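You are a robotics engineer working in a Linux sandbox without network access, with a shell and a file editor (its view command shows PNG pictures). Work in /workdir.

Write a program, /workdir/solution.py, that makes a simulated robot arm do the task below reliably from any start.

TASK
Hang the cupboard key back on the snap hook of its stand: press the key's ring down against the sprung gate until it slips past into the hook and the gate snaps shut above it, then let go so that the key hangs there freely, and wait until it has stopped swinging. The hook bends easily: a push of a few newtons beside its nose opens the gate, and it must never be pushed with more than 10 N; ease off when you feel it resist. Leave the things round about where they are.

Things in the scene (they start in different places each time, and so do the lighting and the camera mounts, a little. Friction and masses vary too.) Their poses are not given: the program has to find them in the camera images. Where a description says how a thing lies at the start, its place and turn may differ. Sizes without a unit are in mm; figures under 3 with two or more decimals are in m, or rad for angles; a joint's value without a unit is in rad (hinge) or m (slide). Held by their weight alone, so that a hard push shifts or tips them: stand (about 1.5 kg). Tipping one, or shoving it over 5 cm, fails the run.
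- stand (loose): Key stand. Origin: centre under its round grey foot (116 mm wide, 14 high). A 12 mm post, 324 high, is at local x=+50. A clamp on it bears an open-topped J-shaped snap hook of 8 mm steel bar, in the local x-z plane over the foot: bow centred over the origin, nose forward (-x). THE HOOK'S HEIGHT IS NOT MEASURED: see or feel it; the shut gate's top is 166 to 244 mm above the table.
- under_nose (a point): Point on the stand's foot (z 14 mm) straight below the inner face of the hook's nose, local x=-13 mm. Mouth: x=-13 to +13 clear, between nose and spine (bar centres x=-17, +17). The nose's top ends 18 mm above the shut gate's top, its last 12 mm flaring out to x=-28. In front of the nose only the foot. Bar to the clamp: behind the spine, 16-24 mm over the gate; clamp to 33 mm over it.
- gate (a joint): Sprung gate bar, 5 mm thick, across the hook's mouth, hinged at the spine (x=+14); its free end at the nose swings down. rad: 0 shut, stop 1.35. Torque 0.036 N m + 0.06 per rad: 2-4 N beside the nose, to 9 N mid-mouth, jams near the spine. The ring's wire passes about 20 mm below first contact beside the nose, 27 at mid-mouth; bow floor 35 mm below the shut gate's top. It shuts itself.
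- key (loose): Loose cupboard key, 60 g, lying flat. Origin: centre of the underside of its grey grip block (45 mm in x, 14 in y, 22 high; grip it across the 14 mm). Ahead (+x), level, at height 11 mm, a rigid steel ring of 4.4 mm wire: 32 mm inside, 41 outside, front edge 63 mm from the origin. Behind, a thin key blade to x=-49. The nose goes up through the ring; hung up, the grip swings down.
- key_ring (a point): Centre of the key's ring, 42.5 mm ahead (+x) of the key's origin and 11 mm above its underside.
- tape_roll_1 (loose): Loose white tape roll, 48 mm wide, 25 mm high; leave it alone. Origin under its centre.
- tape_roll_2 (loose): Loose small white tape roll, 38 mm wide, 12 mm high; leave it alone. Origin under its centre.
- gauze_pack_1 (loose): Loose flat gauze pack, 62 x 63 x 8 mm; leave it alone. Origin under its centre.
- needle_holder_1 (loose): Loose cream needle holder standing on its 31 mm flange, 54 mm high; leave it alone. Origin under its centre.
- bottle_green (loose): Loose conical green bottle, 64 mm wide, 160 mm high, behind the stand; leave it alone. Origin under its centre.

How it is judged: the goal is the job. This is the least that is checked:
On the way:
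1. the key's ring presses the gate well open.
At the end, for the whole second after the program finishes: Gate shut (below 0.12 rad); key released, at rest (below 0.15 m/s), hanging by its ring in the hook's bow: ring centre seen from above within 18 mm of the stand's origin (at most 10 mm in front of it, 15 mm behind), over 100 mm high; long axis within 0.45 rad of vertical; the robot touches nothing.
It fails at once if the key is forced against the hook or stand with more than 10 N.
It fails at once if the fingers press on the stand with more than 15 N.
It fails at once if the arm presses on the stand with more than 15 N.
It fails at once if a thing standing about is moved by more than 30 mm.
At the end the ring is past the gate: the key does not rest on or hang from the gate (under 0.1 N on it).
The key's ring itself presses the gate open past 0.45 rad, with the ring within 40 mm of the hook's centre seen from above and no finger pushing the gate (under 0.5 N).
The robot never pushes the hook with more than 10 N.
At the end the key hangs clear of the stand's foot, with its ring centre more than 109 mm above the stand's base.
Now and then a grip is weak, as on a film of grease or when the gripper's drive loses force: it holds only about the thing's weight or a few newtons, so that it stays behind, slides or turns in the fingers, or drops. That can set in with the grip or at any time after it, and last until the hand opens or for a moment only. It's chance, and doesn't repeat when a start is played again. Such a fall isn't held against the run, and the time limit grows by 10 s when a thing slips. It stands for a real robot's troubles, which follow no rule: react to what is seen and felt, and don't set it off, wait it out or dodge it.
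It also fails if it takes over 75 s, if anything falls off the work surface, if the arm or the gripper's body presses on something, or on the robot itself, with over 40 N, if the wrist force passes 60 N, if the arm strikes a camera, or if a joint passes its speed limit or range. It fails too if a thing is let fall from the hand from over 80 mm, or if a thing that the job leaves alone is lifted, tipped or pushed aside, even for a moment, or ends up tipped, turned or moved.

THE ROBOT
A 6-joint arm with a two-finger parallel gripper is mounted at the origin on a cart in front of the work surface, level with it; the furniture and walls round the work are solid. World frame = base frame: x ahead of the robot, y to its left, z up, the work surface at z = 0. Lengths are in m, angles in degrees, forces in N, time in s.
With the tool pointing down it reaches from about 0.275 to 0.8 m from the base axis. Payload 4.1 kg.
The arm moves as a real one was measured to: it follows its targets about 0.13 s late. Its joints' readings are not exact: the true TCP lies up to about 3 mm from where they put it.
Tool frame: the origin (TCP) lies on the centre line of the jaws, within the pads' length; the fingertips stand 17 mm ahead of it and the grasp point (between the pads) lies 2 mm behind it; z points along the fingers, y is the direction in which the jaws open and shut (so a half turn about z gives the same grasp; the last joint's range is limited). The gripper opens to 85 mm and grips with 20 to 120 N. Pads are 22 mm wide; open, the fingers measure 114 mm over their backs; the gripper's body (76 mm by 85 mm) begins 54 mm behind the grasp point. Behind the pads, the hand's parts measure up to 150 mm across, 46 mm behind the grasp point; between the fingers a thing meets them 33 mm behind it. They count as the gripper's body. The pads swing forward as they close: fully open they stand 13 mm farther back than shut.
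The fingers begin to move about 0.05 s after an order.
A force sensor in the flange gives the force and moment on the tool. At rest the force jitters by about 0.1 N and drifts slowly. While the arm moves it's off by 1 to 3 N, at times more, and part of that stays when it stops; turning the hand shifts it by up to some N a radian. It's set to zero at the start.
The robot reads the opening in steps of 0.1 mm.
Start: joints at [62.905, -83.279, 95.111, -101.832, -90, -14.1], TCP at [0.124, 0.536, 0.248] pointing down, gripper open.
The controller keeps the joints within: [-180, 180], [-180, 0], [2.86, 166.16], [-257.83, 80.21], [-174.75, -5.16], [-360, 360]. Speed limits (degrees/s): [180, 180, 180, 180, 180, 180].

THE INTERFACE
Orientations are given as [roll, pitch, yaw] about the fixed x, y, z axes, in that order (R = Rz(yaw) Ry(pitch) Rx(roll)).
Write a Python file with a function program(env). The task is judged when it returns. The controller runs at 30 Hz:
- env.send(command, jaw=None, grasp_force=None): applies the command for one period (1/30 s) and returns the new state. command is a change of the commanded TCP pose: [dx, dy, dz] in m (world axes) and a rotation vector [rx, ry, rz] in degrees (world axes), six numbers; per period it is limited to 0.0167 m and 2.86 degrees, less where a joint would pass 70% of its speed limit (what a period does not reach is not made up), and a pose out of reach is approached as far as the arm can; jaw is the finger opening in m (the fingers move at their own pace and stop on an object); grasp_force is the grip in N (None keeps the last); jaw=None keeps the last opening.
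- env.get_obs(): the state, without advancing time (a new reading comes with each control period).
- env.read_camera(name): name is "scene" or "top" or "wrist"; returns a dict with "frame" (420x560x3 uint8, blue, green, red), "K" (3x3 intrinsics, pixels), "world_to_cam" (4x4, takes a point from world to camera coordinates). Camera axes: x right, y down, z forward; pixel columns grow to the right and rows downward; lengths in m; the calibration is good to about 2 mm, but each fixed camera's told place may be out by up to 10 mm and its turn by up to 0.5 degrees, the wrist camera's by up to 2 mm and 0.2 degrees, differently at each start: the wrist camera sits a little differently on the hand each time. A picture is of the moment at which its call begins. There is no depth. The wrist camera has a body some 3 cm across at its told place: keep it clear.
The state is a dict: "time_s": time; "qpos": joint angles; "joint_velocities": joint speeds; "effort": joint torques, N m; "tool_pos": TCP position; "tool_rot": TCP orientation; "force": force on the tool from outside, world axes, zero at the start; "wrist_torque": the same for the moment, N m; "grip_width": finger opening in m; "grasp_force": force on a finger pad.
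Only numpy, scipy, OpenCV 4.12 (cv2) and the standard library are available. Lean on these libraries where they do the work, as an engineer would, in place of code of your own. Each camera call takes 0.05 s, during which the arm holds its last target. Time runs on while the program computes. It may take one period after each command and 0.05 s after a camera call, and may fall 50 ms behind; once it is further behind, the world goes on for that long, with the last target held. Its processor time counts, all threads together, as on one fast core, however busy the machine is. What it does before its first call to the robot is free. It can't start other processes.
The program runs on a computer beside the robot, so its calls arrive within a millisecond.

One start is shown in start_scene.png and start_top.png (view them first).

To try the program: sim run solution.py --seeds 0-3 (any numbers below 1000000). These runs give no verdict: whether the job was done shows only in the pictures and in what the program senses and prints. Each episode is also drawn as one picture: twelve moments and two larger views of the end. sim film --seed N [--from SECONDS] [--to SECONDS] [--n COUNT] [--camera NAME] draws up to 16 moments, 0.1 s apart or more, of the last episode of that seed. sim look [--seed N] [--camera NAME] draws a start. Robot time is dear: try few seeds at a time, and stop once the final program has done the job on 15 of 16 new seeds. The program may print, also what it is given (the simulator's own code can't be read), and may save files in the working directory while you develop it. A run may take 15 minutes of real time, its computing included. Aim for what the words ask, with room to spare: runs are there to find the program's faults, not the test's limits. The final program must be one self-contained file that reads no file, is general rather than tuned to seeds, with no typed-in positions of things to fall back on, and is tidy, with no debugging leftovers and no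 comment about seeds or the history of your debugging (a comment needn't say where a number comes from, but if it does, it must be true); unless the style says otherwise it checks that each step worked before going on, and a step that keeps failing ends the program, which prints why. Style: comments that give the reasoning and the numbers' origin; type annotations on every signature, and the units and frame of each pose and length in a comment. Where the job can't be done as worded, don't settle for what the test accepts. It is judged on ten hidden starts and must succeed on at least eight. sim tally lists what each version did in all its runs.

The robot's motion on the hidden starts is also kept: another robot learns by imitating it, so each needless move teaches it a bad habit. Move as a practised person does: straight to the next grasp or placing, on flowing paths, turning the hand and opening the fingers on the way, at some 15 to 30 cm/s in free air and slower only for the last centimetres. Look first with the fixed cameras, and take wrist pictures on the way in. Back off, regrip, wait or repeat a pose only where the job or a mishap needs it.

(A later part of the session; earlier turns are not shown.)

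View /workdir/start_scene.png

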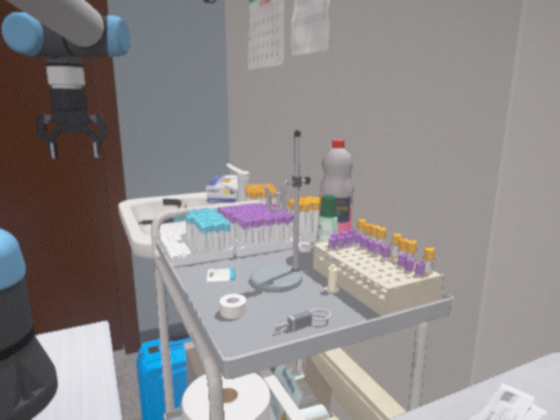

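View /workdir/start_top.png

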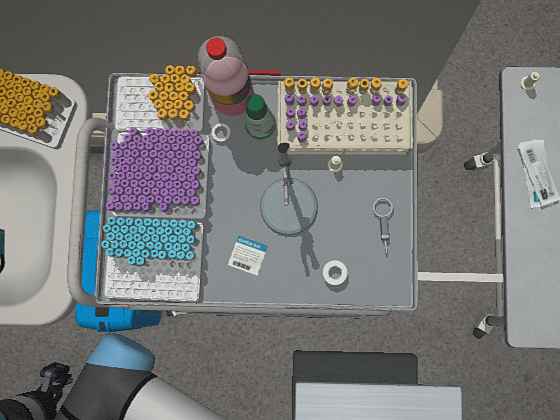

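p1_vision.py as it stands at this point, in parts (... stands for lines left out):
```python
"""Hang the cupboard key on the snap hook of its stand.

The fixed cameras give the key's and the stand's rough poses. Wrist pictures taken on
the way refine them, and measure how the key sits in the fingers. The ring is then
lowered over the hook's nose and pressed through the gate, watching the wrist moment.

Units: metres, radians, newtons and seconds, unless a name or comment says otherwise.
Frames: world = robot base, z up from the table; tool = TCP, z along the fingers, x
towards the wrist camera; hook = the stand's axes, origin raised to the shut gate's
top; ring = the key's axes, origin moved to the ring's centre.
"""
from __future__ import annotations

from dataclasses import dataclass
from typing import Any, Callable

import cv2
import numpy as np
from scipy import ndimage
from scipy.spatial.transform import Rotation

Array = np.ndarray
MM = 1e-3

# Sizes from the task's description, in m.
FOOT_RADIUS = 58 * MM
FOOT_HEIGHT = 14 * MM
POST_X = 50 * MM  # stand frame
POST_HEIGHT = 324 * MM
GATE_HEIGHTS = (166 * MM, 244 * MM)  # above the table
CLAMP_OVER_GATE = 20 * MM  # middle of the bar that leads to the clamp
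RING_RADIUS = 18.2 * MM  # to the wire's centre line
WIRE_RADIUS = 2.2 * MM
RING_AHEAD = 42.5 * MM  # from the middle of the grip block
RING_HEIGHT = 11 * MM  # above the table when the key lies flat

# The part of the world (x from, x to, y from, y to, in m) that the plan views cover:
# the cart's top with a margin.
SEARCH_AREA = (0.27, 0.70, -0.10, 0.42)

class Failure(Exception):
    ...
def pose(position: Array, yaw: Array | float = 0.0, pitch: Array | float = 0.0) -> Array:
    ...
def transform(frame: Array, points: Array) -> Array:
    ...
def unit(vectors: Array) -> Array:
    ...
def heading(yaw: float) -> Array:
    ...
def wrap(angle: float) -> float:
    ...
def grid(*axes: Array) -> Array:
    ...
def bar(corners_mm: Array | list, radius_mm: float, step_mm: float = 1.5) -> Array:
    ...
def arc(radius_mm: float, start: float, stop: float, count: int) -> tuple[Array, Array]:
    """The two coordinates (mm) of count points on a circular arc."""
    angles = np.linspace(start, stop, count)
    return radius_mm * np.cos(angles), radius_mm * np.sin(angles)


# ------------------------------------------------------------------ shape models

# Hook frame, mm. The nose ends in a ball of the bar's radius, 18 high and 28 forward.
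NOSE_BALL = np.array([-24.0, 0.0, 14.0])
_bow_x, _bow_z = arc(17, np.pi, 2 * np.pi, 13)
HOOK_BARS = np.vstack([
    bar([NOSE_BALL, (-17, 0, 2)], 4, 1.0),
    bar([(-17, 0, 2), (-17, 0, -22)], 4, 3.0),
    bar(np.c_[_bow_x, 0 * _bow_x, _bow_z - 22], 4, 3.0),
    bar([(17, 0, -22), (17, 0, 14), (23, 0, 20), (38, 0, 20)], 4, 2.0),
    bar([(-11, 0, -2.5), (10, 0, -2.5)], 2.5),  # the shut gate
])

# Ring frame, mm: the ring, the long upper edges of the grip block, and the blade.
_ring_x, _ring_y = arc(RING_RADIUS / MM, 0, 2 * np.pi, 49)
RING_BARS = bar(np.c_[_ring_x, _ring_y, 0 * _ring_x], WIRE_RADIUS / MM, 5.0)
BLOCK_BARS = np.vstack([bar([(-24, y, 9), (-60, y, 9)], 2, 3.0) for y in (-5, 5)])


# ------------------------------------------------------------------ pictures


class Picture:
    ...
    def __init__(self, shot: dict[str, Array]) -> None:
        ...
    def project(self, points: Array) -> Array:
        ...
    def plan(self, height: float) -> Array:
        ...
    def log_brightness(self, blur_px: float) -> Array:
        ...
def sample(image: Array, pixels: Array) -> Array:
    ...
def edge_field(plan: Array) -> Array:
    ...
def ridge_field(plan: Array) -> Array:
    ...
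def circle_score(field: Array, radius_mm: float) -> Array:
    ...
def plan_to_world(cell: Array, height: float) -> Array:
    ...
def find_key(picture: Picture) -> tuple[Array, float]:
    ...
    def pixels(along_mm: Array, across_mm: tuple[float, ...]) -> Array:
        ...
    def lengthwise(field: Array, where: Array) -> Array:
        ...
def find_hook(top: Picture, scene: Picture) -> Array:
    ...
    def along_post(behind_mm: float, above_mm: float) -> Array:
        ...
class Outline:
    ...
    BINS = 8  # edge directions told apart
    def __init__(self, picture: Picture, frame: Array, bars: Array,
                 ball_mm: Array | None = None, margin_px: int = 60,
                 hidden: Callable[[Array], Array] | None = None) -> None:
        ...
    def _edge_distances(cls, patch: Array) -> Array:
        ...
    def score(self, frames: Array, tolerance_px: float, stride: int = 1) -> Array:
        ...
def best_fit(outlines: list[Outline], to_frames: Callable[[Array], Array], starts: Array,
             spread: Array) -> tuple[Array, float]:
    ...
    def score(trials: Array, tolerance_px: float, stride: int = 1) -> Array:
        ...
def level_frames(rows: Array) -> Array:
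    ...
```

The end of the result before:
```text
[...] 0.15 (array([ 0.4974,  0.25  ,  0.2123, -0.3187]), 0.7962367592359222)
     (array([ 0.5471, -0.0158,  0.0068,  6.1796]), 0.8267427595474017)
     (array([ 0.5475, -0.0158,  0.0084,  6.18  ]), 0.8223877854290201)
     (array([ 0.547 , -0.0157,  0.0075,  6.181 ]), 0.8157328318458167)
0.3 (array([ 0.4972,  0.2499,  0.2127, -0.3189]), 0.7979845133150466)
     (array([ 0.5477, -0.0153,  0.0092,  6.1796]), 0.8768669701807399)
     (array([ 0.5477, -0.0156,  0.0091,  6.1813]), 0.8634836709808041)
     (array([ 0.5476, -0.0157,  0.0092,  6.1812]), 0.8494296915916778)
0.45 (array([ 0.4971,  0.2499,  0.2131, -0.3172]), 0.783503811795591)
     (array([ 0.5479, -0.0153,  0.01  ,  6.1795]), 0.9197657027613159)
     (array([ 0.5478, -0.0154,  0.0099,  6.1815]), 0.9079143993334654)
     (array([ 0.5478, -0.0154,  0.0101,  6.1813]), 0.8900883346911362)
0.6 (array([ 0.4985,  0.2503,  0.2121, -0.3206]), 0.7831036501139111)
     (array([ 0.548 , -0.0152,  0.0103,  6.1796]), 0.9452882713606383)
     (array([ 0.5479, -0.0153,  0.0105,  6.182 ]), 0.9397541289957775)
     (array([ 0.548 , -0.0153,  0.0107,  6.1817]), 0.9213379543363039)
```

```bash
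cd /workdir; python3 - <<'E'
s=open('p1_vision.py').read()
s=s.replace('''# Hook frame, mm. The nose''','''# A round bar darkens towards its rim, so the edges found lie a little inside it. The
# radii below are those that matched wrist pictures best: 3.75 for 4, 2.25 for 2.5 and
# 1.6 for the ring's 2.2.

# Hook frame, mm. The nose''')
s=s.replace("], 4, ","], 3.75, ").replace("], 2.5),  #","], 2.25),  #")
s=s.replace("WIRE_RADIUS / MM, 5.0)","1.6, 5.0)").replace("WIRE_RADIUS = 2.2 * MM\n","")
s=s.replace("bar([(-24, y, 9), (-60, y, 9)], 2, 3.0) for y in (-5, 5)","bar([(-24, y, 9), (-60, y, 9)], 0, 4.0) for y in (-6.8, 6.8)")
s=s.replace("from scipy.spatial.transform","from scipy.interpolate import BSpline\nfrom scipy.spatial.distance import cdist\nfrom scipy.spatial.transform")
s=s.replace("from dataclasses import dataclass\n","").replace("Any, Callable","Any, Callable, Iterator")
s=s.replace('''tool = TCP, z along the fingers, x
towards the wrist camera; hook = the stand's axes, origin raised to the shut gate's
top; ring = the key's axes, origin moved to the ring's centre.
''','''hand = at the TCP, x towards the
wrist camera, z back along the fingers (up, as a rule); hook = the stand's axes, origin
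raised to the shut gate's top; ring = the key's axes, origin at the ring's centre.
A "place" is a hand pose in the world written as (x, y, z, yaw, pitch).
''')
open('p1_vision.py','w').write(s)
E
cat > p2_motion.py <<'E'

# ------------------------------------------------------------------ paths

PERIOD = 1 / 30
TRAVEL_SPEED = 0.28  # m/s
TURN_SPEED = np.radians(80)  # rad/s; the controller allows 86 degrees/s
ACCELERATION = 0.7  # m/s^2
HAND_TO_TOOL = Rotation.from_euler("x", np.pi)

# Balls (x, y, z, radius; hand frame, m) that cover the hand with its jaws half open,
# the wrist camera (where its calibration puts it) with its bracket, and the last link.
HAND_BALLS = MM * np.array(
    [(0, y, z, 16) for y, z in ((25, -5), (-25, -5), (35, 20), (-35, 20))]
    + [(0, y, 50, 25) for y in (-42, 0, 42)]
    + [(0, 0, z, 44) for z in range(85, 290, 25)]
    + [(83, 15, 125, 22), (58, 8, 135, 20)])
# The same for the key, from its blade's end to its ring (hand frame, m).
KEY_BALLS = MM * np.array([(-40, 0, -11, 10), (-15, 0, -11, 13), (12, 0, -11, 13), (42, 0, -11, 21)])


def hand_frames(places: Array) -> Array:
    return pose(places[..., :3], places[..., 3], places[..., 4])


def clearance(places: Array, hook: Array, holding: bool) -> Array:
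    """Per place, the gap (m) between the stand and the hand, wrist and held key."""
    frames = hand_frames(places)
    balls = np.vstack([HAND_BALLS, KEY_BALLS]) if holding else HAND_BALLS
    # The wrist's housings, with the link lengths of a UR5e (they reproduce the TCP
    # from the joint readings to 1 mm): the first lies across the arm, 100 mm nearer
    # the base than the second, and reaches some 190 mm to the right.
    second = transform(frames, np.array([[0, 0, 0.256]]))[:, 0]
    base = (np.arctan2(second[:, 1], second[:, 0])
            - np.arcsin(np.minimum(0.1333 / np.hypot(second[:, 0], second[:, 1]), 1)))
    right = np.c_[np.sin(base), -np.cos(base), 0 * base]
    first = second - 0.0997 * unit(np.cross(frames[:, :3, 2], right))
    wrist = [(first + second) / 2] + [first + s * right for s in np.arange(-0.02, 0.16, 0.025)]
    centres = np.concatenate([transform(frames, balls[:, :3]), np.stack(wrist, 1)], axis=1)
    radii = np.r_[balls[:, 3], np.full(len(wrist), 45 * MM)]

    post = [(POST_X, 0, z - hook[2], 8 * MM) for z in np.linspace(0.02, POST_HEIGHT, 20)]
    fittings = MM * np.array([(-24, 0, 14, 5), (-15, 0, -5, 8), (0, 0, -22, 21),
                              (22, 0, 12, 12), (50, 0, 20, 17), (76, 0, 20, 12)])
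    stand = np.vstack([post, fittings])
    gaps = cdist(centres.reshape(-1, 3), transform(level_frames(hook), stand[:, :3])) - stand[:, 3]
    return (gaps.min(1).reshape(len(places), -1) - radii).min(1)


def curve(corners: Array | list, count: int = 200) -> Array:
    """Places along a smooth curve from the first corner to the last that cuts the others."""
    corners = np.asarray(corners, float)
    degree = min(2, len(corners) - 1)
    knots = np.r_[np.zeros(degree), np.linspace(0, 1, len(corners) - degree + 1), np.ones(degree)]
    return BSpline(knots, corners, degree)(np.linspace(0, 1, count))


def efforts(path: Array) -> Array:
    """Each step's length (m), a turn counting as the way travelled in the same time."""
    steps = np.diff(path, axis=0)
    return np.maximum(np.linalg.norm(steps[:, :3], axis=1),
                      np.linalg.norm(steps[:, 3:], axis=1) * TRAVEL_SPEED / TURN_SPEED) + 1e-9


def timed(path: Array, speed: float, end_speed: float, slow_length: float) -> Array:
    """One place per control period; the last slow_length (m) is held to end_speed (m/s)."""
    steps = efforts(path)
    way = np.r_[0, np.cumsum(steps)]
    limit = np.where(way[-1] - way < slow_length, end_speed, speed)
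    bend = np.linalg.norm(np.diff(np.diff(path[:, :3], axis=0) / steps[:, None], axis=0), axis=1)
    limit[1:-1] = np.minimum(limit[1:-1], np.sqrt(1.5 * ACCELERATION * steps[1:] / (bend + 1e-9)))
    limit[[0, -1]] = 0
    # No point may be faster than the acceleration allows on the way from or to another.
    speeds = np.sqrt(np.min(limit**2 + 2 * ACCELERATION * np.abs(way[:, None] - way), axis=1))
    times = np.r_[0, np.cumsum(2 * steps / (speeds[:-1] + speeds[1:]))]
    ticks = np.linspace(0, times[-1], int(np.ceil(times[-1] / PERIOD)) + 1)[1:]
    return np.column_stack([np.interp(ticks, times, column) for column in path.T])


def route(leave: list[Array], arrive: list[Array], hook: Array, holding: bool) -> Array:
    """The shortest smooth path that starts along leave, ends along arrive, and clears the stand.

    It is bent, if need be, by one more corner in front of the stand or beside it.
    """
    middle = (leave[-1] + arrive[0]) / 2
    span = arrive[0] - leave[-1]
    best_cost, best = np.inf, None
    for back, along, turned in grid(np.arange(0, 0.17, 0.04), (-0.25, 0, 0.25), (-0.35, 0, 0.35)):
        via = middle + np.r_[along * span[:3], (along + turned) * span[3:].clip(-4, 4)]
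        via[3] = np.clip(via[3], *sorted((leave[-1][3], arrive[0][3])))
        via[:3] -= back * heading(hook[3])
        corners = leave + [via] + arrive
        path = curve(corners, 40)
        # 35 mm covers the fixed cameras' error and the corners that the arm's lag cuts.
        shortfall = np.maximum(35 * MM - clearance(path, hook, holding), 0)
        cost = efforts(path).sum() + 10 * shortfall.max() + 20 * shortfall.mean()
        if cost < best_cost:
            best_cost, best = cost, corners
    return curve(best)


class Arm:
    """The robot, commanded in places, with the latest readings."""

    def __init__(self, env: Any) -> None:
        self.env = env
        self.state = env.get_obs()
        self.target = np.r_[self.state["tool_pos"], np.radians(self.state["tool_rot"][2]), 0.0]
        self.jaw = self.state["grip_width"]  # ordered opening, m
        self.ahead = np.empty((0, 5))  # the places still to be commanded

    def frame(self) -> Array:
        """The hand's measured pose in the world."""
        result = pose(self.state["tool_pos"])
        tool = Rotation.from_euler("xyz", self.state["tool_rot"], degrees=True)
        result[:3, :3] = (tool * HAND_TO_TOOL).as_matrix()
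        return result

    def step(self, place: Array) -> None:
        before, after = (Rotation.from_euler("ZY", p[3:]) for p in (self.target, place))
        turn = (after * before.inv()).as_rotvec(degrees=True)
        self.state = self.env.send(np.r_[place[:3] - self.target[:3], turn], self.jaw, GRIP_FORCE)
        self.target = place.copy()

    def wait(self, seconds: float) -> None:
        for _ in range(round(seconds / PERIOD)):
            self.step(self.target)

    def follow(self, path: Array, speed: float = TRAVEL_SPEED, end_speed: float = TRAVEL_SPEED,
               slow_length: float = 0.0) -> Iterator[None]:
        """Move along path, handing control back after every period."""
        self.ahead = timed(path, speed, end_speed, slow_length)
        while len(self.ahead):
            place, self.ahead = self.ahead[0], self.ahead[1:]
            self.step(place)
            yield

    def move(self, corners: list[Array], speed: float = TRAVEL_SPEED) -> None:
        for _ in self.follow(curve([self.target] + corners), speed):
            pass

    def steer(self, goal: Array, seconds: float) -> None:
        """Bend the rest of the path, within about this time, so that it ends at goal."""
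        if len(self.ahead):
            count = len(self.ahead)
            share = np.minimum(np.arange(1, count + 1) / min(count, seconds / PERIOD), 1)
            self.ahead = self.ahead + np.outer(share**2 * (3 - 2 * share), goal - self.ahead[-1])

    def look(self, camera: str) -> Picture:
        self.state = self.env.get_obs()
        return Picture(self.env.read_camera(camera))

E
cat > p3_task.py <<'E'

# ------------------------------------------------------------------ the job

GRIP_FORCE = 80.0
OPEN_JAW = 44 * MM
GRASP_HEIGHT = 22 * MM
WIRE_X=-8.5*MM

def grasp_place(key):
    return np.r_[key[:3] - RING_AHEAD * heading(key[3]) + (0, 0, GRASP_HEIGHT - RING_HEIGHT), key[3], 0.0]

def raised(place, h):
    return place + (0,0,h,0,0)

def ring_frames(rows):
    return pose(rows[..., :3], 0.0, rows[..., 3])

def fit_key(pic,key,reach):
    o=Outline(pic,level_frames(key),np.vstack([RING_BARS,BLOCK_BARS]))
    r=np.arange(-reach,reach+1e-6,2*MM)
    return best_fit([o],level_frames,key+grid(r,r,[0],[0]),np.array([.0015,.0015,.0015,.05]))

def fit_held(pic,hand,held,pitch):
    o=Outline(pic,hand@ring_frames(held),RING_BARS,margin_px=25)
    r=np.arange(-4,4.1,2)*MM
    return best_fit([o],lambda r:hand@ring_frames(r),held+grid(r,r,[0],[0]),np.array([.001,.001,.0015,pitch]))

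def wire_place(hook,held,x,z):
    wire=transform(ring_frames(held),np.array([[RING_RADIUS,0,0]]))[0]
    return np.r_[transform(level_frames(hook),(np.array([x,0,z])-wire)[None])[0],hook[3],0]

def program(env):
    arm=Arm(env)
    top,scene=arm.look('top'),arm.look('scene')
    hook=find_hook(top,scene);key,s=find_key(top)
    print('coarse',hook,key,s)
    key[3]=arm.target[3]+wrap(key[3]-arm.target[3])
    g=grasp_place(key)
    arm.jaw=OPEN_JAW
    path=route([arm.target],[raised(g,.2),raised(g,.08),g],hook,False)
    print('clear',clearance(path,hook,False).min())
    looks=[.15,.08]
    for _ in arm.follow(path,end_speed=.08,slow_length=.03):
        if looks and arm.state['tool_pos'][2]<looks[0]:
            looks.pop(0)
            key,s=fit_key(arm.look('wrist'),key,.024 if looks else .004);print('key',key,s)
            g=grasp_place(np.r_[key[:2],RING_HEIGHT,key[3]]);arm.steer(g,.4)
    arm.wait(.1)
    arm.jaw=0
    arm.wait(.45)
    pic=arm.look('wrist')
    held,s=fit_held(pic,arm.frame(),np.array([RING_AHEAD,0,-.011,0]),1e-4);print('held',held,s,arm.state['grip_width'])
    end=wire_place(hook,held,WIRE_X,.024)
    front=wire_place(hook,held,-.085,.036)
    lift=raised(arm.target,.10)
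    path=route([arm.target,lift],[wire_place(hook,held,-.13,.036),front,wire_place(hook,held,WIRE_X,.036),end],hook,True)
    looks=[-.065,-.048,-.032];pics=[]
    r=np.arange(-24,25,2)*MM
    for _ in arm.follow(path,end_speed=.07,slow_length=.09):
        w=transform(np.linalg.inv(level_frames(hook))@arm.frame()@ring_frames(held),np.array([[RING_RADIUS,0,0]]))[0]
        if looks and w[0]>looks[0] and abs(w[1])<.03 and w[2]>.02:
            looks.pop(0)
            pics.append(arm.look('wrist'))
            O=[Outline(p,level_frames(hook),HOOK_BARS,NOSE_BALL) for p in pics]
            if len(pics)==1: hook,s=best_fit(O,level_frames,hook+grid(r,r,[0],[0]),np.array([.0015,.0015,1e-5,.03]))
            else: hook,s=best_fit(O,level_frames,hook[None],np.array([.0015,.0015,.002,.03]))
            print('hook',w,hook,s,fit_held(pics[-1],arm.frame(),held,.03))
            arm.steer(wire_place(hook,held,WIRE_X,.024),.4)
    arm.wait(.15)
    pics.append(arm.look('wrist'))
    hook,s=best_fit([Outline(p,level_frames(hook),HOOK_BARS,NOSE_BALL) for p in pics],level_frames,hook[None],np.array([.001,.001,.002,.02]))
    print('hook',hook,s,fit_held(pics[-1],arm.frame(),held,.03))
    f0=arm.state['force'].copy();m0=arm.state['wrist_torque'].copy();R=level_frames(hook)[:3,:3]
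    path=curve([arm.target]+[wire_place(hook,held,x,z*MM) for x,z in((WIRE_X,16),(WIRE_X,0),(WIRE_X,-22),(-.005,-27))])
    n=0
    for _ in arm.follow(path,.05,.018,.036):
        w=transform(np.linalg.inv(level_frames(hook))@arm.frame()@ring_frames(held),np.array([[RING_RADIUS,0,0]]))[0]
        f=(arm.state['force']-f0)@R;m=(arm.state['wrist_torque']-m0)@R
        n+=1
        if n%2:print(round(arm.state['time_s'],2),(w*1000).round(1),f.round(1),m.round(3))
        if abs(m[1])>.4:print('stop');break
    arm.wait(.2)
    print(fit_held(arm.look('wrist'),arm.frame(),held,.03))
    arm.jaw=.05
    arm.wait(.3)
    arm.move([arm.target+np.r_[-.04*heading(hook[3])+(0,0,.04),0,0]],.15)
    for i in range(30):
        arm.look('scene');arm.look('wrist');arm.wait(.1)
E
cat > hook_log.py <<'E'

import pickle as _pk, hashlib as _hl
np.set_printoptions(precision=4,suppress=True,linewidth=160)
_program=program
class _Env:
    def __init__(s,e): s.e=e;s.log=[];s.pics=[]
    def get_obs(s): return s.e.get_obs()
    def send(s,c,jaw=None,grasp_force=None):
        o=s.e.send(c,jaw,grasp_force);s.log.append(dict(o,cmd=c,jaw=jaw));return o
    def read_camera(s,n):
        o=s.e.get_obs();c=s.e.read_camera(n);s.pics.append((n,o,c));return c
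def program(env):
    e=_Env(env)
    try: _program(e)
    finally:
        tag=_hl.md5(e.pics[0][2]['world_to_cam'].tobytes()).hexdigest()[:5];print('tag',tag)
        _pk.dump(dict(log=e.log,pics=e.pics),open(f'/workdir/d/r_{tag}.pkl','wb'))
E
cat p1_vision.py p2_motion.py p3_task.py > dev0.py; cat dev0.py hook_log.py > dev.py
cat > t4.py <<'E'
from dev0 import *
import pickle,time
for n,(hook,key) in enumerate(pickle.load(open('d/R.pkl','rb'))):
    st=np.array([.1237,.5359,.2483,np.radians(77),0]);key[3]=st[3]+wrap(key[3]-st[3]);g=grasp_place(key);held=np.array([RING_AHEAD,0,-.011,0])
    t=time.time();p=route([st],[raised(g,.2),raised(g,.08),g],hook,False);t=time.time()-t
    q=route([g,raised(g,.1)],[wire_place(hook,held,-.13,.036),wire_place(hook,held,-.085,.036)],hook,True)
    print(n,round(t,3),'grasp %.0f p1 %.0f p2 %.0f'%tuple(1000*x for x in(clearance(g[None],hook,False)[0],clearance(p,hook,False).min(),clearance(q,hook,True).min())),'T %.1f %.1f'%(len(timed(p,.28,.08,.03))/30,len(timed(q,.28,.08,.03))/30),'minx %.3f'%q[:,0].min(),'end %.0f'%(1000*clearance(wire_place(hook,held,-.005,-.027)[None],hook,False)[0]))
E
python3 t4.py; sim run dev.py --seeds 2
```

```text
0 0.016 grasp 54 p1 35 p2 40 T 3.0 2.9 minx 0.348 end 6
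1 0.016 grasp 2 p1 2 p2 2 T 3.2 2.7 minx 0.279 end 6
2 0.015 grasp 171 p1 63 p2 54 T 3.7 2.3 minx 0.349 end 6
3 0.016 grasp 105 p1 48 p2 57 T 3.5 1.9 minx 0.322 end 6
4 0.015 grasp 66 p1 42 p2 46 T 3.3 1.9 minx 0.350 end 7
5 0.016 grasp 126 p1 81 p2 57 T 3.4 1.9 minx 0.355 end 6
6 0.016 grasp 121 p1 66 p2 57 T 3.5 2.0 minx 0.323 end 16
7 0.016 grasp 59 p1 40 p2 42 T 3.7 3.0 minx 0.309 end 6
8 0.016 grasp 139 p1 67 p2 57 T 3.4 2.0 minx 0.339 end 13
9 0.016 grasp 60 p1 51 p2 50 T 3.3 1.9 minx 0.371 end 6
10 0.016 grasp 120 p1 78 p2 57 T 3.4 2.3 minx 0.314 end 7
11 0.015 grasp 29 p1 22 p2 8 T 3.4 4.0 minx 0.261 end 6
12 0.015 grasp 75 p1 37 p2 42 T 3.6 1.9 minx 0.306 end 6
13 0.016 grasp 55 p1 33 p2 34 T 3.1 1.9 minx 0.331 end 6
14 0.015 grasp 86 p1 73 p2 41 T 3.1 2.5 minx 0.377 end 6
15 0.016 grasp 89 p1 77 p2 37 T 3.3 3.7 minx 0.342 end 7
16 0.016 grasp 127 p1 90 p2 57 T 3.5 2.2 minx 0.337 end 10
17 0.015 grasp 43 p1 -1 p2 10 T 3.5 2.3 minx 0.278 end 16
18 0.015 grasp 40 p1 27 p2 26 T 3.6 4.3 minx 0.282 end 6
19 0.016 grasp 99 p1 63 p2 57 T 3.4 2.3 minx 0.348 end 6
20 0.015 grasp 51 p1 32 p2 33 T 3.4 3.3 minx 0.291 end 6
21 0.016 grasp 44 p1 26 p2 31 T 3.4 2.1 minx 0.295 end 6
22 0.016 grasp 69 p1 35 p2 40 T 3.5 3.2 minx 0.342 end 7
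23 0.017 grasp 142 p1 87 p2 57 T 3.6 2.1 minx 0.312 end 7
24 0.016 grasp 76 p1 39 p2 45 T 3.5 2.4 minx 0.295 end 6
25 0.016 grasp 29 p1 28 p2 28 T 3.4 1.9 minx 0.299 end 6
26 0.016 grasp 106 p1 42 p2 53 T 3.4 2.9 minx 0.345 end 11
27 0.016 grasp 120 p1 51 p2 54 T 3.5 2.1 minx 0.364 end 16
28 0.016 grasp 143 p1 104 p2 43 T 3.5 2.1 minx 0.394 end 7
29 0.016 grasp 121 p1 75 p2 48 T 3.4 2.0 minx 0.346 end 6
seed 2: ran (18.67 s, 0.07 s of it while the program computed)
  peaks (forces smoothed over 0.04 s; joint_speed as a share of its limit): {'wrist_N': 6.13, 'joint_speed': 0.26}
  printed:
    coarse [ 0.508   0.248   0.218  -0.3142] [ 0.559  -0.016   0.011   6.1436] 0.4329837001516156
    clear 0.06342160556935839
    key [ 0.5479 -0.0151  0.0094 -0.1351] 0.9316603054642272
    key [ 0.5478 -0.0151  0.0099 -0.1252] 0.8918170220518796
    held [ 0.0428 -0.0001 -0.0118 -0.    ] 0.9142009931583333 0.011987999999999999
    hook [-0.0638  0.      0.036 ] [ 0.4974  0.2498  0.218  -0.349 ] 0.8941536468092725 (array([ 0.0425, -0.0002, -0.0121,  0.0095]), 0.90248446537583)
    hook [-0.0466 -0.0001  0.0359] [ 0.4975  0.2489  0.2061 -0.32  ] 0.8917432014854508 (array([ 0.0426, -0.0001, -0.0122,  0.0284]), 0.9011573104503392)
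    hook [-0.0305  0.0003  0.0379] [ 0.4974  0.249   0.207  -0.3201] 0.85216542899453 (array([ 0.0427, -0.    , -0.0118,  0.0008]), 0.873884545680843)
    hook [ 0.4978  0.2495  0.2115 -0.313 ] 0.8237874516087724 (array([ 0.0426, -0.0001, -0.0122,  0.0369]), 0.9075852467121619)
    8.48 [-8.8 -0.5 19.5] [ 0.6 -0.3  0.1] [-0.001  0.004  0.006]
    8.55 [-8.7 -0.5 19.2] [ 0.1 -0.3 -0. ] [ 0.01   0.013 -0.004]
    8.62 [-8.6 -0.3 17.7] [-0.4 -1.3 -0.2] [ 0.012  0.018 -0.008]
    8.68 [-8.6 -0.2 15. ] [0.1 0.1 0.2] [ 0.01   0.005 -0.002]
    8.75 [-8.5 -0.1 12. ] [ 0.7 -0.3 -1.1] [0.011 0.017 0.001]
    8.82 [-8.5 -0.   9.5] [ 0.7 -0.9  0.1] [0.004 0.011 0.   ]
    8.88 [-8.5 -0.   7.8] [-0. -0. -0.] [-0.002  0.023  0.005]
    8.95 [-8.5 -0.   6.4] [-0.3 -0.  -0.7] [ 0.009  0.008 -0.004]
    9.02 [-8.5 -0.   5.1] [-0.6 -0.8  0.5] [ 0.001  0.015 -0.001]
    9.08 [-8.5 -0.   3.9] [-0.2  0.1 -0.1] [-0.009  0.009 -0.015]
    9.15 [-8.5 -0.   2.8] [ 0.2 -1.3  1.4] [-0.024 -0.01  -0.018]
    9.22 [-8.5  0.   1.7] [-0.4 -0.7  1.2] [-0.017  0.025 -0.012]
    9.28 [-8.5  0.   0.5] [-0.1 -1.   1.8] [-0.028  0.063 -0.003]
    9.35 [-8.5  0.  -0.6] [-0.3  0.1  2.8] [-0.052  0.021 -0.02 ]
    9.42 [-8.4  0.  -1.8] [-1.  -0.8  2.5] [-0.043 -0.085 -0.016]
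    9.48 [-8.4  0.  -3. ] [-1.  -0.5  2.7] [-0.04  -0.102 -0.01 ]
    9.55 [-8.4  0.  -4.1] [-0.7 -0.7  2.7] [-0.025 -0.072 -0.023]
    9.62 [-8.4  0.  -5.3] [-1.  -0.6  2.9] [-0.05  -0.037 -0.021]
    9.68 [-8.4  0.1 -6.5] [-0.2 -0.2  3.1] [-0.039  0.004 -0.024]
    9.75 [-8.4  0.1 -7.7] [-0.6 -0.5  3.3] [-0.051  0.034 -0.018]
    9.82 [-8.5  0.1 -8.9] [-1.6 -0.7  2.1] [-0.05   0.074 -0.025]
    9.88 [ -8.5   0.1 -10.1] [-1.2 -0.3  2. ] [-0.026  0.108 -0.021]
    9.95 [ -8.5   0.1 -11.3] [-1.5 -0.5  2.3] [-0.047  0.141 -0.017]
    10.02 [ -8.5   0.1 -12.5] [-1.9 -0.5  3.1] [-0.04   0.187 -0.02 ]
    10.08 [ -8.4   0.1 -13.7] [-1.5 -0.4  2.7] [-0.039  0.244 -0.017]
    10.15 [ -8.4   0.1 -14.9] [-2.  -0.9  2. ] [-0.052  0.348 -0.016]
    10.22 [ -8.3   0.1 -16.1] [-2.  -0.6  2.6] [-0.016  0.413 -0.009]
    stop
    (array([ 0.0434, -0.0002, -0.0093, -0.0411]), 0.8625252409458658)
    tag 8af74
seed 2 drawn, picture: /workdir/pics/film_32_2.png
1 run
```

```bash
cd /workdir; cat > show.py <<'E'
import pickle,sys,cv2,numpy as np
d=pickle.load(open(f'd/r_{sys.argv[1]}.pkl','rb'));cam=sys.argv[2];a,b=int(sys.argv[3]),int(sys.argv[4])
L=[]
for n,o,c in [p for p in d['pics'] if p[0]==cam][a:b]:
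    im=c['frame'][0:330,200:440] if cam=='wrist' else c['frame'][110:330,190:350] if cam=='scene' else c['frame'][60:390,180:420]
    im=cv2.resize(im,(320,440),interpolation=cv2.INTER_CUBIC);cv2.putText(im,'%.2f'%o['time_s'],(5,20),0,.6,(0,255,255),2);L.append(im)
while len(L)%6:L.append(L[0]*0)
cv2.imwrite('a.png',np.vstack([np.hstack(L[i:i+6]) for i in range(0,len(L),6)]))
E
python3 show.py 8af74 wrist 0 18; cp a.png b.png; python3 show.py 8af74 scene 1 19
```

View /workdir/b.png

View /workdir/a.png

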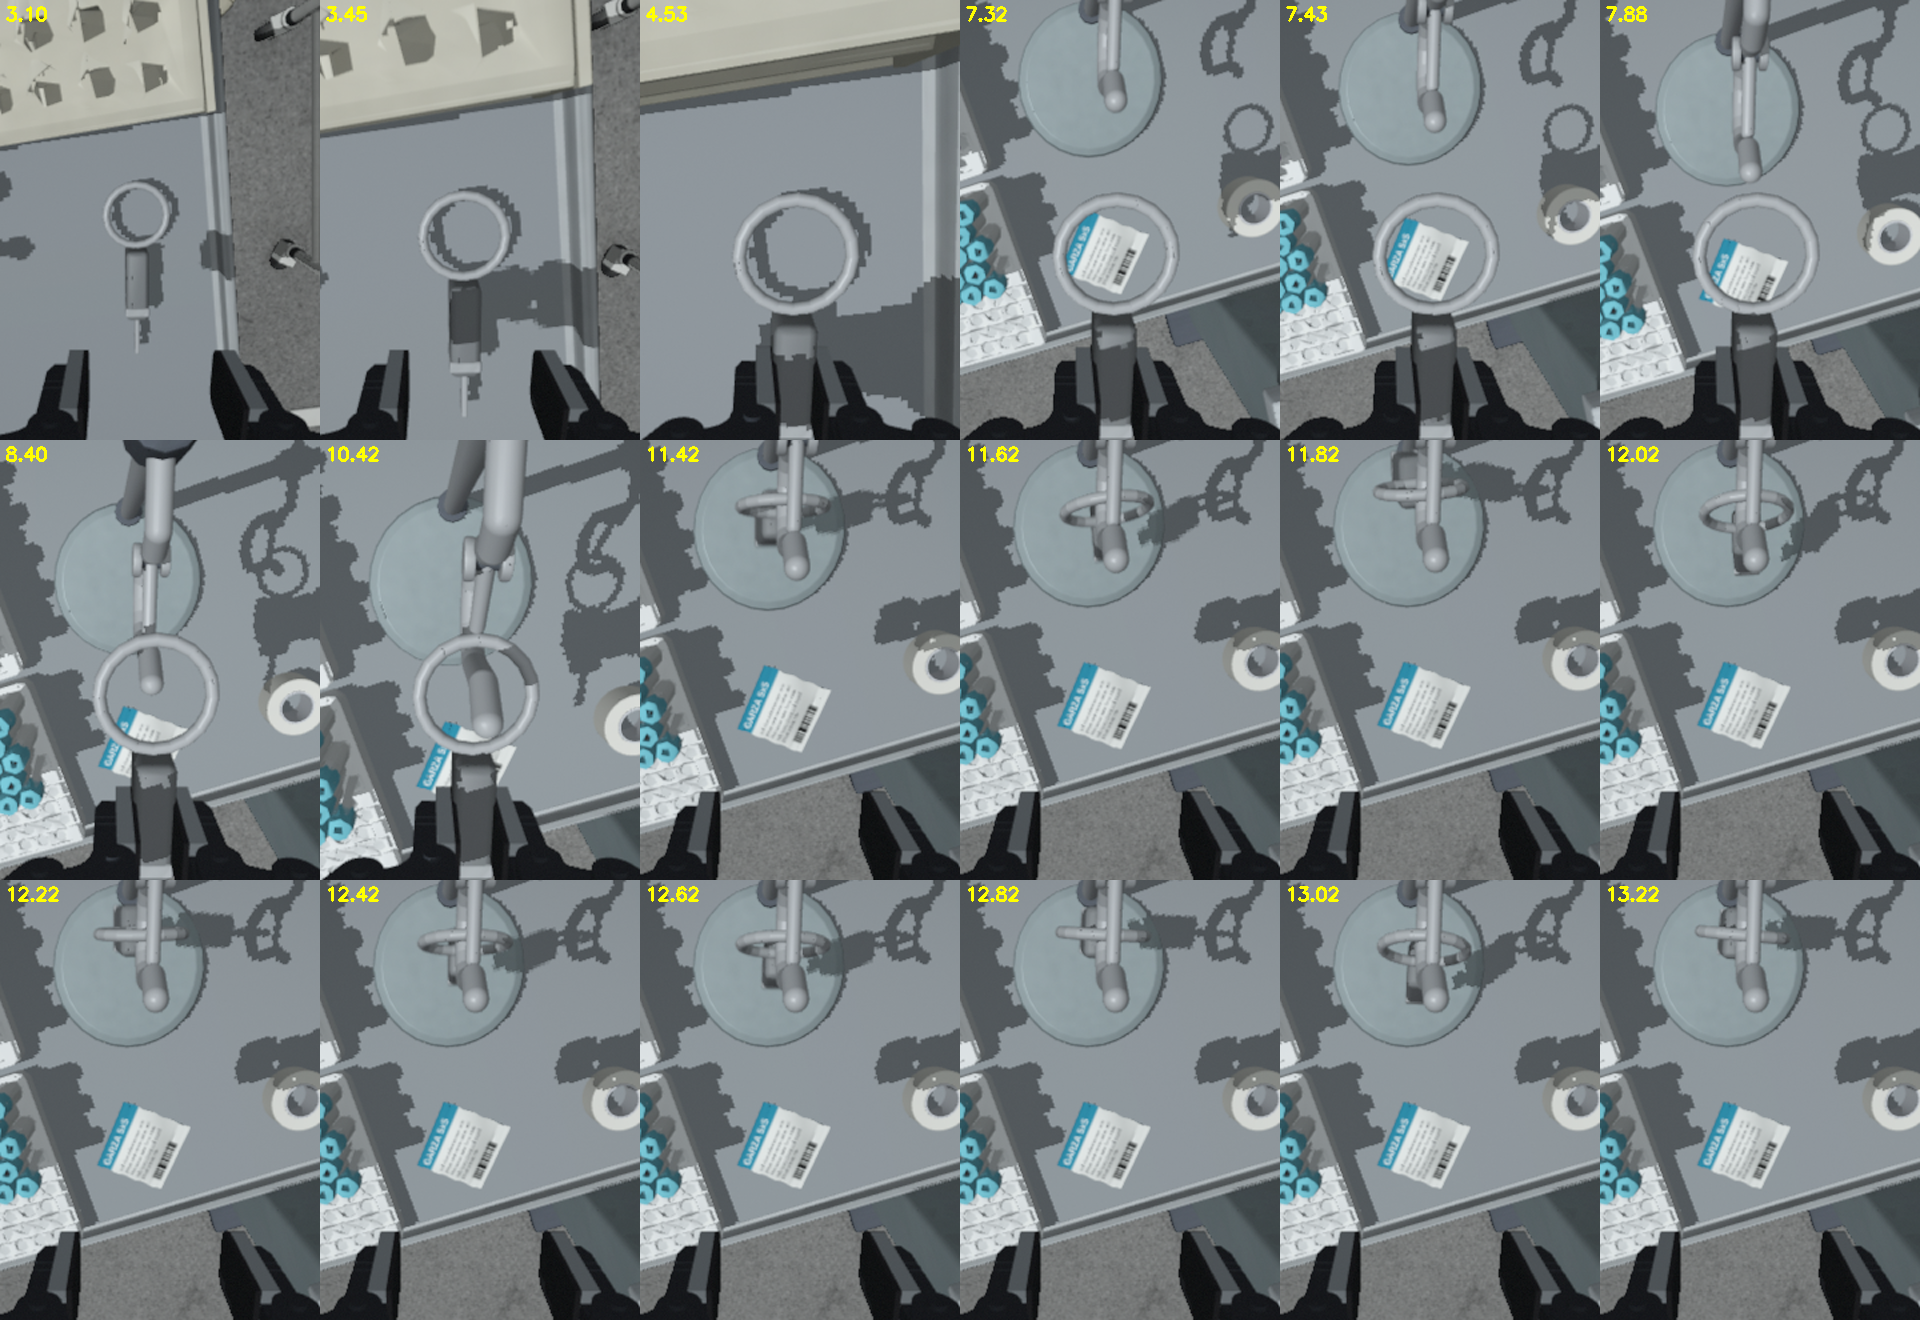

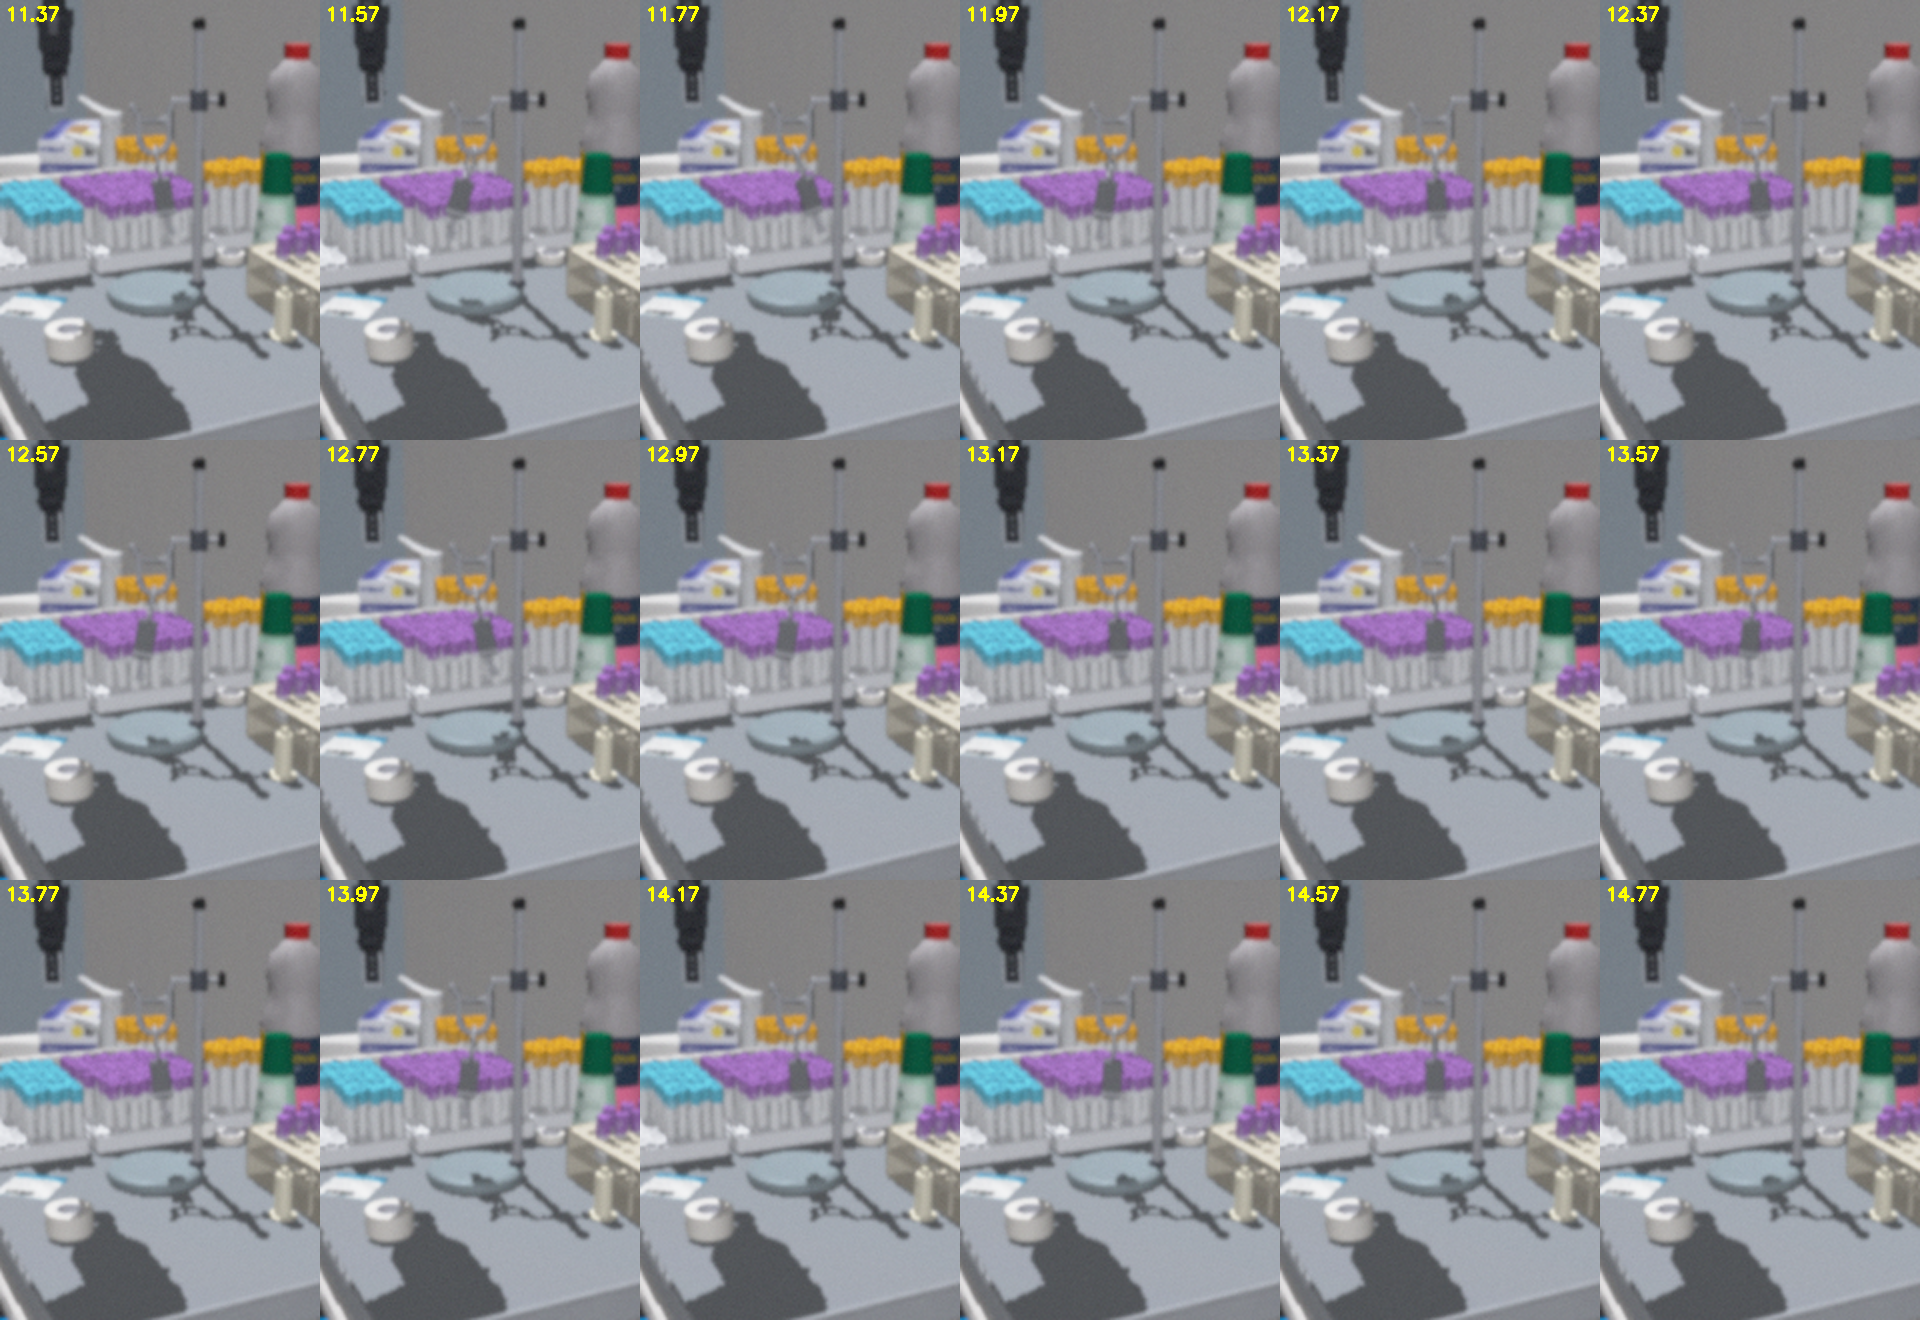

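```bash
cd /workdir; cat > t5.py <<'E'
from dev0 import *
import pickle
np.set_printoptions(precision=3,suppress=True,linewidth=160)
d=pickle.load(open('d/r_8af74.pkl','rb'));hook=np.array([0.4978,0.2495,0.2115,-0.313]);H=level_frames(hook)
W=[(o['time_s'],Picture(c)) for n,o,c in d['pics'] if n=='wrist' and o['time_s']>11]
box=transform(H,grid([-.035,.035],[-.025,.025],[-.035,-.12]))
for (t0,a),(t,b) in zip(W,W[1:]):
    px=b.project(box);x0,y0=np.maximum(px.min(0),0).astype(int);x1,y1=px.max(0).astype(int)
    D=cv2.absdiff(*(cv2.GaussianBlur(p.frame[y0:y1,x0:x1],(0,0),1) for p in(a,b))).max(-1)
    print(round(t,2),(D>10).sum(),(D>20).sum(),D.size,end=' | ')
p=W[-1][1]
def fr(r): return pose(r[...,:3],r[...,3],-np.pi/2)
for z in(-.051,-.035,-.016):
  c=np.r_[transform(H,np.array([[0,0,z]]))[0],hook[3]]
  o=Outline(p,fr(c),RING_BARS);print(z,best_fit([o],fr,c+grid([-.004,0,.004],[-.004,0,.004],[0],np.arange(-.5,.51,.1)),np.array([.001,.001,.002,.05])))
for o in d['log']:
    if 3.9<o['time_s']<4.9 or 10<o['time_s']<10.9:print(round(o['time_s'],2),o['tool_pos'],o['force'],o['wrist_torque'],round(o['grip_width'],4),round(o['grasp_force'],1))
E
python3 t5.py
```

```text
11.62 3676 2209 11220 | 11.82 3632 2844 11220 | 12.02 3757 2988 11220 | 12.22 3266 2558 11220 | 12.42 2371 1837 11220 | 12.62 994 501 11220 | 12.82 2559 1935 11220 | 13.02 2957 2328 11220 | 13.22 2969 2336 11220 | 13.42 2312 1782 11220 | 13.62 1402 906 11220 | 13.82 1059 659 11220 | 14.02 1881 1483 11220 | 14.22 2100 1643 11220 | 14.42 2034 1567 11220 | 14.62 1813 1398 11220 | 14.82 1140 801 11220 | 15.02 485 211 11220 | 15.22 844 559 11220 | 15.42 1372 1039 11220 | 15.62 1550 1163 11220 | 15.82 1613 1216 11220 | 16.02 1481 1112 11220 | 16.22 1058 748 11220 | 16.42 608 376 11220 | 16.62 519 248 11220 | 16.82 917 596 11220 | 17.02 1136 787 11220 | 17.22 1274 890 11220 | -0.051 (array([ 0.498,  0.252,  0.162, -0.258]), 0.6332696026231116)
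-0.035 (array([ 0.496,  0.253,  0.177, -0.27 ]), 0.6386601067961055)
-0.016 (array([ 0.496,  0.254,  0.183, -0.265]), 0.6303342862880851)
3.93 [ 0.506 -0.01   0.029] [-1.097 -0.546  0.441] [-0.017 -0.014 -0.02 ] 0.044 0.0
3.97 [ 0.506 -0.01   0.027] [-1.335 -0.974 -0.342] [ 0.003 -0.014 -0.01 ] 0.044 0.0
4.0 [ 0.506 -0.01   0.026] [-0.73  -0.312  0.066] [-0.008 -0.022 -0.011] 0.044 0.0
4.03 [ 0.506 -0.01   0.024] [-0.482 -1.694 -0.833] [ 0.011 -0.01  -0.015] 0.044 0.0
4.07 [ 0.506 -0.01   0.023] [-0.31  -1.462 -0.266] [-0.006  0.006 -0.007] 0.044 0.0
4.1 [ 0.505 -0.01   0.023] [-0.989 -1.586  0.276] [-0.008 -0.001 -0.006] 0.044 0.0
4.13 [ 0.506 -0.01   0.022] [-1.605 -1.267  0.782] [-0.006 -0.015 -0.022] 0.0426 0.0
4.17 [ 0.506 -0.01   0.022] [-2.226 -1.512  0.348] [-0.009 -0.016 -0.028] 0.038 0.0
4.2 [ 0.506 -0.01   0.022] [-2.024 -1.327  0.956] [-0.018 -0.016 -0.023] 0.0332 0.0
4.23 [ 0.506 -0.01   0.022] [-2.266 -1.269  1.221] [-0.003 -0.015 -0.019] 0.0283 0.0
4.27 [ 0.506 -0.01   0.022] [-1.395 -1.164  0.945] [-0.01  -0.014 -0.017] 0.0232 0.0
4.3 [ 0.506 -0.01   0.022] [-1.38  -1.565  0.929] [-0.014 -0.017 -0.005] 0.0182 0.0
4.33 [ 0.506 -0.01   0.022] [-5.848 -0.154 19.367] [ 0.282  1.169 -0.037] 0.0133 22.3
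4.37 [ 0.506 -0.01   0.022] [-2.429 -0.704  5.056] [ 0.131  0.33  -0.012] 0.012 80.5
4.4 [ 0.506 -0.01   0.022] [-1.696 -0.593  5.012] [ 0.007  0.139 -0.009] 0.012 80.5
4.43 [ 0.506 -0.01   0.022] [-1.689 -0.814  5.432] [ 0.025  0.156 -0.019] 0.012 80.5
4.47 [ 0.506 -0.01   0.022] [-1.739 -0.637  5.323] [ 0.016  0.145 -0.011] 0.012 80.5
4.5 [ 0.506 -0.01   0.022] [-1.594 -0.364  5.544] [ 0.017  0.159 -0.016] 0.012 80.5
4.53 [ 0.506 -0.01   0.022] [-1.71  -0.519  5.552] [ 0.017  0.149 -0.014] 0.012 80.5
4.62 [ 0.506 -0.01   0.022] [-1.176 -0.831  5.108] [ 0.001  0.07  -0.02 ] 0.012 80.5
4.65 [ 0.506 -0.01   0.022] [-0.93  -1.418 -0.004] [-0.001  0.011 -0.012] 0.012 80.0
4.68 [ 0.506 -0.01   0.023] [-1.643 -1.6    0.178] [-0.006  0.015 -0.02 ] 0.012 80.0
4.72 [ 0.505 -0.01   0.023] [-0.568 -1.407 -0.005] [ 0.001  0.005 -0.016] 0.012 80.0
4.75 [ 0.505 -0.01   0.025] [-1.281 -0.741 -1.411] [-0.    -0.016 -0.022] 0.012 80.0
4.78 [ 0.505 -0.01   0.026] [-1.009 -0.864 -1.958] [ 0.02  -0.009 -0.023] 0.012 80.0
4.82 [ 0.505 -0.01   0.028] [-0.626  0.061 -1.895] [-0.008 -0.003 -0.014] 0.012 80.0
4.85 [ 0.505 -0.009  0.031] [-1.153 -0.542 -2.718] [-0.004 -0.004 -0.013] 0.012 80.0
4.88 [ 0.505 -0.009  0.035] [-0.126 -2.011 -1.12 ] [-0.011 -0.003 -0.017] 0.012 80.0
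10.02 [0.432 0.271 0.211] [-3.657 -0.654  2.581] [ 0.016  0.172 -0.035] 0.012 80.2
10.05 [0.432 0.271 0.21 ] [-3.116 -0.682  3.09 ] [ 0.02   0.2   -0.027] 0.012 80.1
10.08 [0.432 0.271 0.21 ] [-3.259 -0.634  2.208] [ 0.035  0.227 -0.032] 0.012 80.1
10.12 [0.432 0.271 0.209] [-2.971 -1.249  1.303] [ 0.051  0.272 -0.018] 0.012 80.1
10.15 [0.432 0.271 0.208] [-3.865 -0.928  1.445] [ 0.054  0.33  -0.032] 0.012 80.1
10.18 [0.432 0.271 0.208] [-4.349 -1.374  1.782] [ 0.088  0.337 -0.029] 0.012 80.1
10.22 [0.432 0.271 0.207] [-3.775 -0.648  2.093] [ 0.109  0.38  -0.024] 0.012 80.1
10.25 [0.432 0.271 0.207] [-4.239 -1.466  1.419] [ 0.131  0.457 -0.02 ] 0.012 80.1
10.28 [0.432 0.271 0.206] [-4.224 -0.194  1.19 ] [ 0.155  0.519 -0.025] 0.012 80.1
10.32 [0.432 0.271 0.206] [-4.071 -0.279  0.323] [ 0.182  0.598 -0.014] 0.012 80.1
10.35 [0.432 0.271 0.205] [-4.928 -0.086  0.625] [ 0.195  0.666 -0.022] 0.012 80.1
10.38 [0.432 0.271 0.205] [-5.061  0.482  1.06 ] [ 0.217  0.712 -0.024] 0.012 80.1
10.42 [0.432 0.271 0.205] [-5.334  0.004  0.738] [ 0.231  0.79  -0.029] 0.012 80.1
10.5 [0.432 0.271 0.205] [-2.249 -1.196 -0.647] [ 0.004 -0.034 -0.033] 0.012 79.8
10.53 [0.432 0.271 0.205] [-2.408 -1.279 -0.674] [ 0.006 -0.002 -0.019] 0.0135 27.0
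10.57 [0.432 0.271 0.205] [-2.191 -1.254 -0.13 ] [ 0.009 -0.027 -0.022] 0.0179 0.0
10.6 [0.432 0.271 0.205] [-2.565 -1.271  0.155] [ 0.012 -0.023 -0.022] 0.0228 0.0
10.63 [0.432 0.271 0.205] [-2.708 -1.307 -0.512] [ 0.004 -0.01  -0.028] 0.0278 0.0
10.67 [0.432 0.271 0.205] [-2.085 -1.147 -0.173] [ 0.013 -0.012 -0.018] 0.0327 0.0
10.7 [0.432 0.271 0.205] [-1.828 -1.036 -0.048] [ 0.009 -0.022 -0.023] 0.0377 0.0
10.73 [0.432 0.271 0.205] [-2.326 -0.956  0.036] [-0.007 -0.015 -0.022] 0.0428 0.0
10.77 [0.432 0.271 0.205] [-2.232 -1.588  0.027] [ 0.009 -0.015 -0.022] 0.0477 0.0
10.8 [0.432 0.271 0.205] [-2.234 -1.192  0.331] [ 0.008 -0.019 -0.017] 0.0497 0.0
10.83 [0.432 0.271 0.205] [-2.292 -1.514 -0.154] [ 0.007 -0.033 -0.03 ] 0.05 0.0
10.87 [0.432 0.271 0.205] [-2.104 -1.446 -0.679] [-0.007 -0.049 -0.025] 0.05 0.0
```

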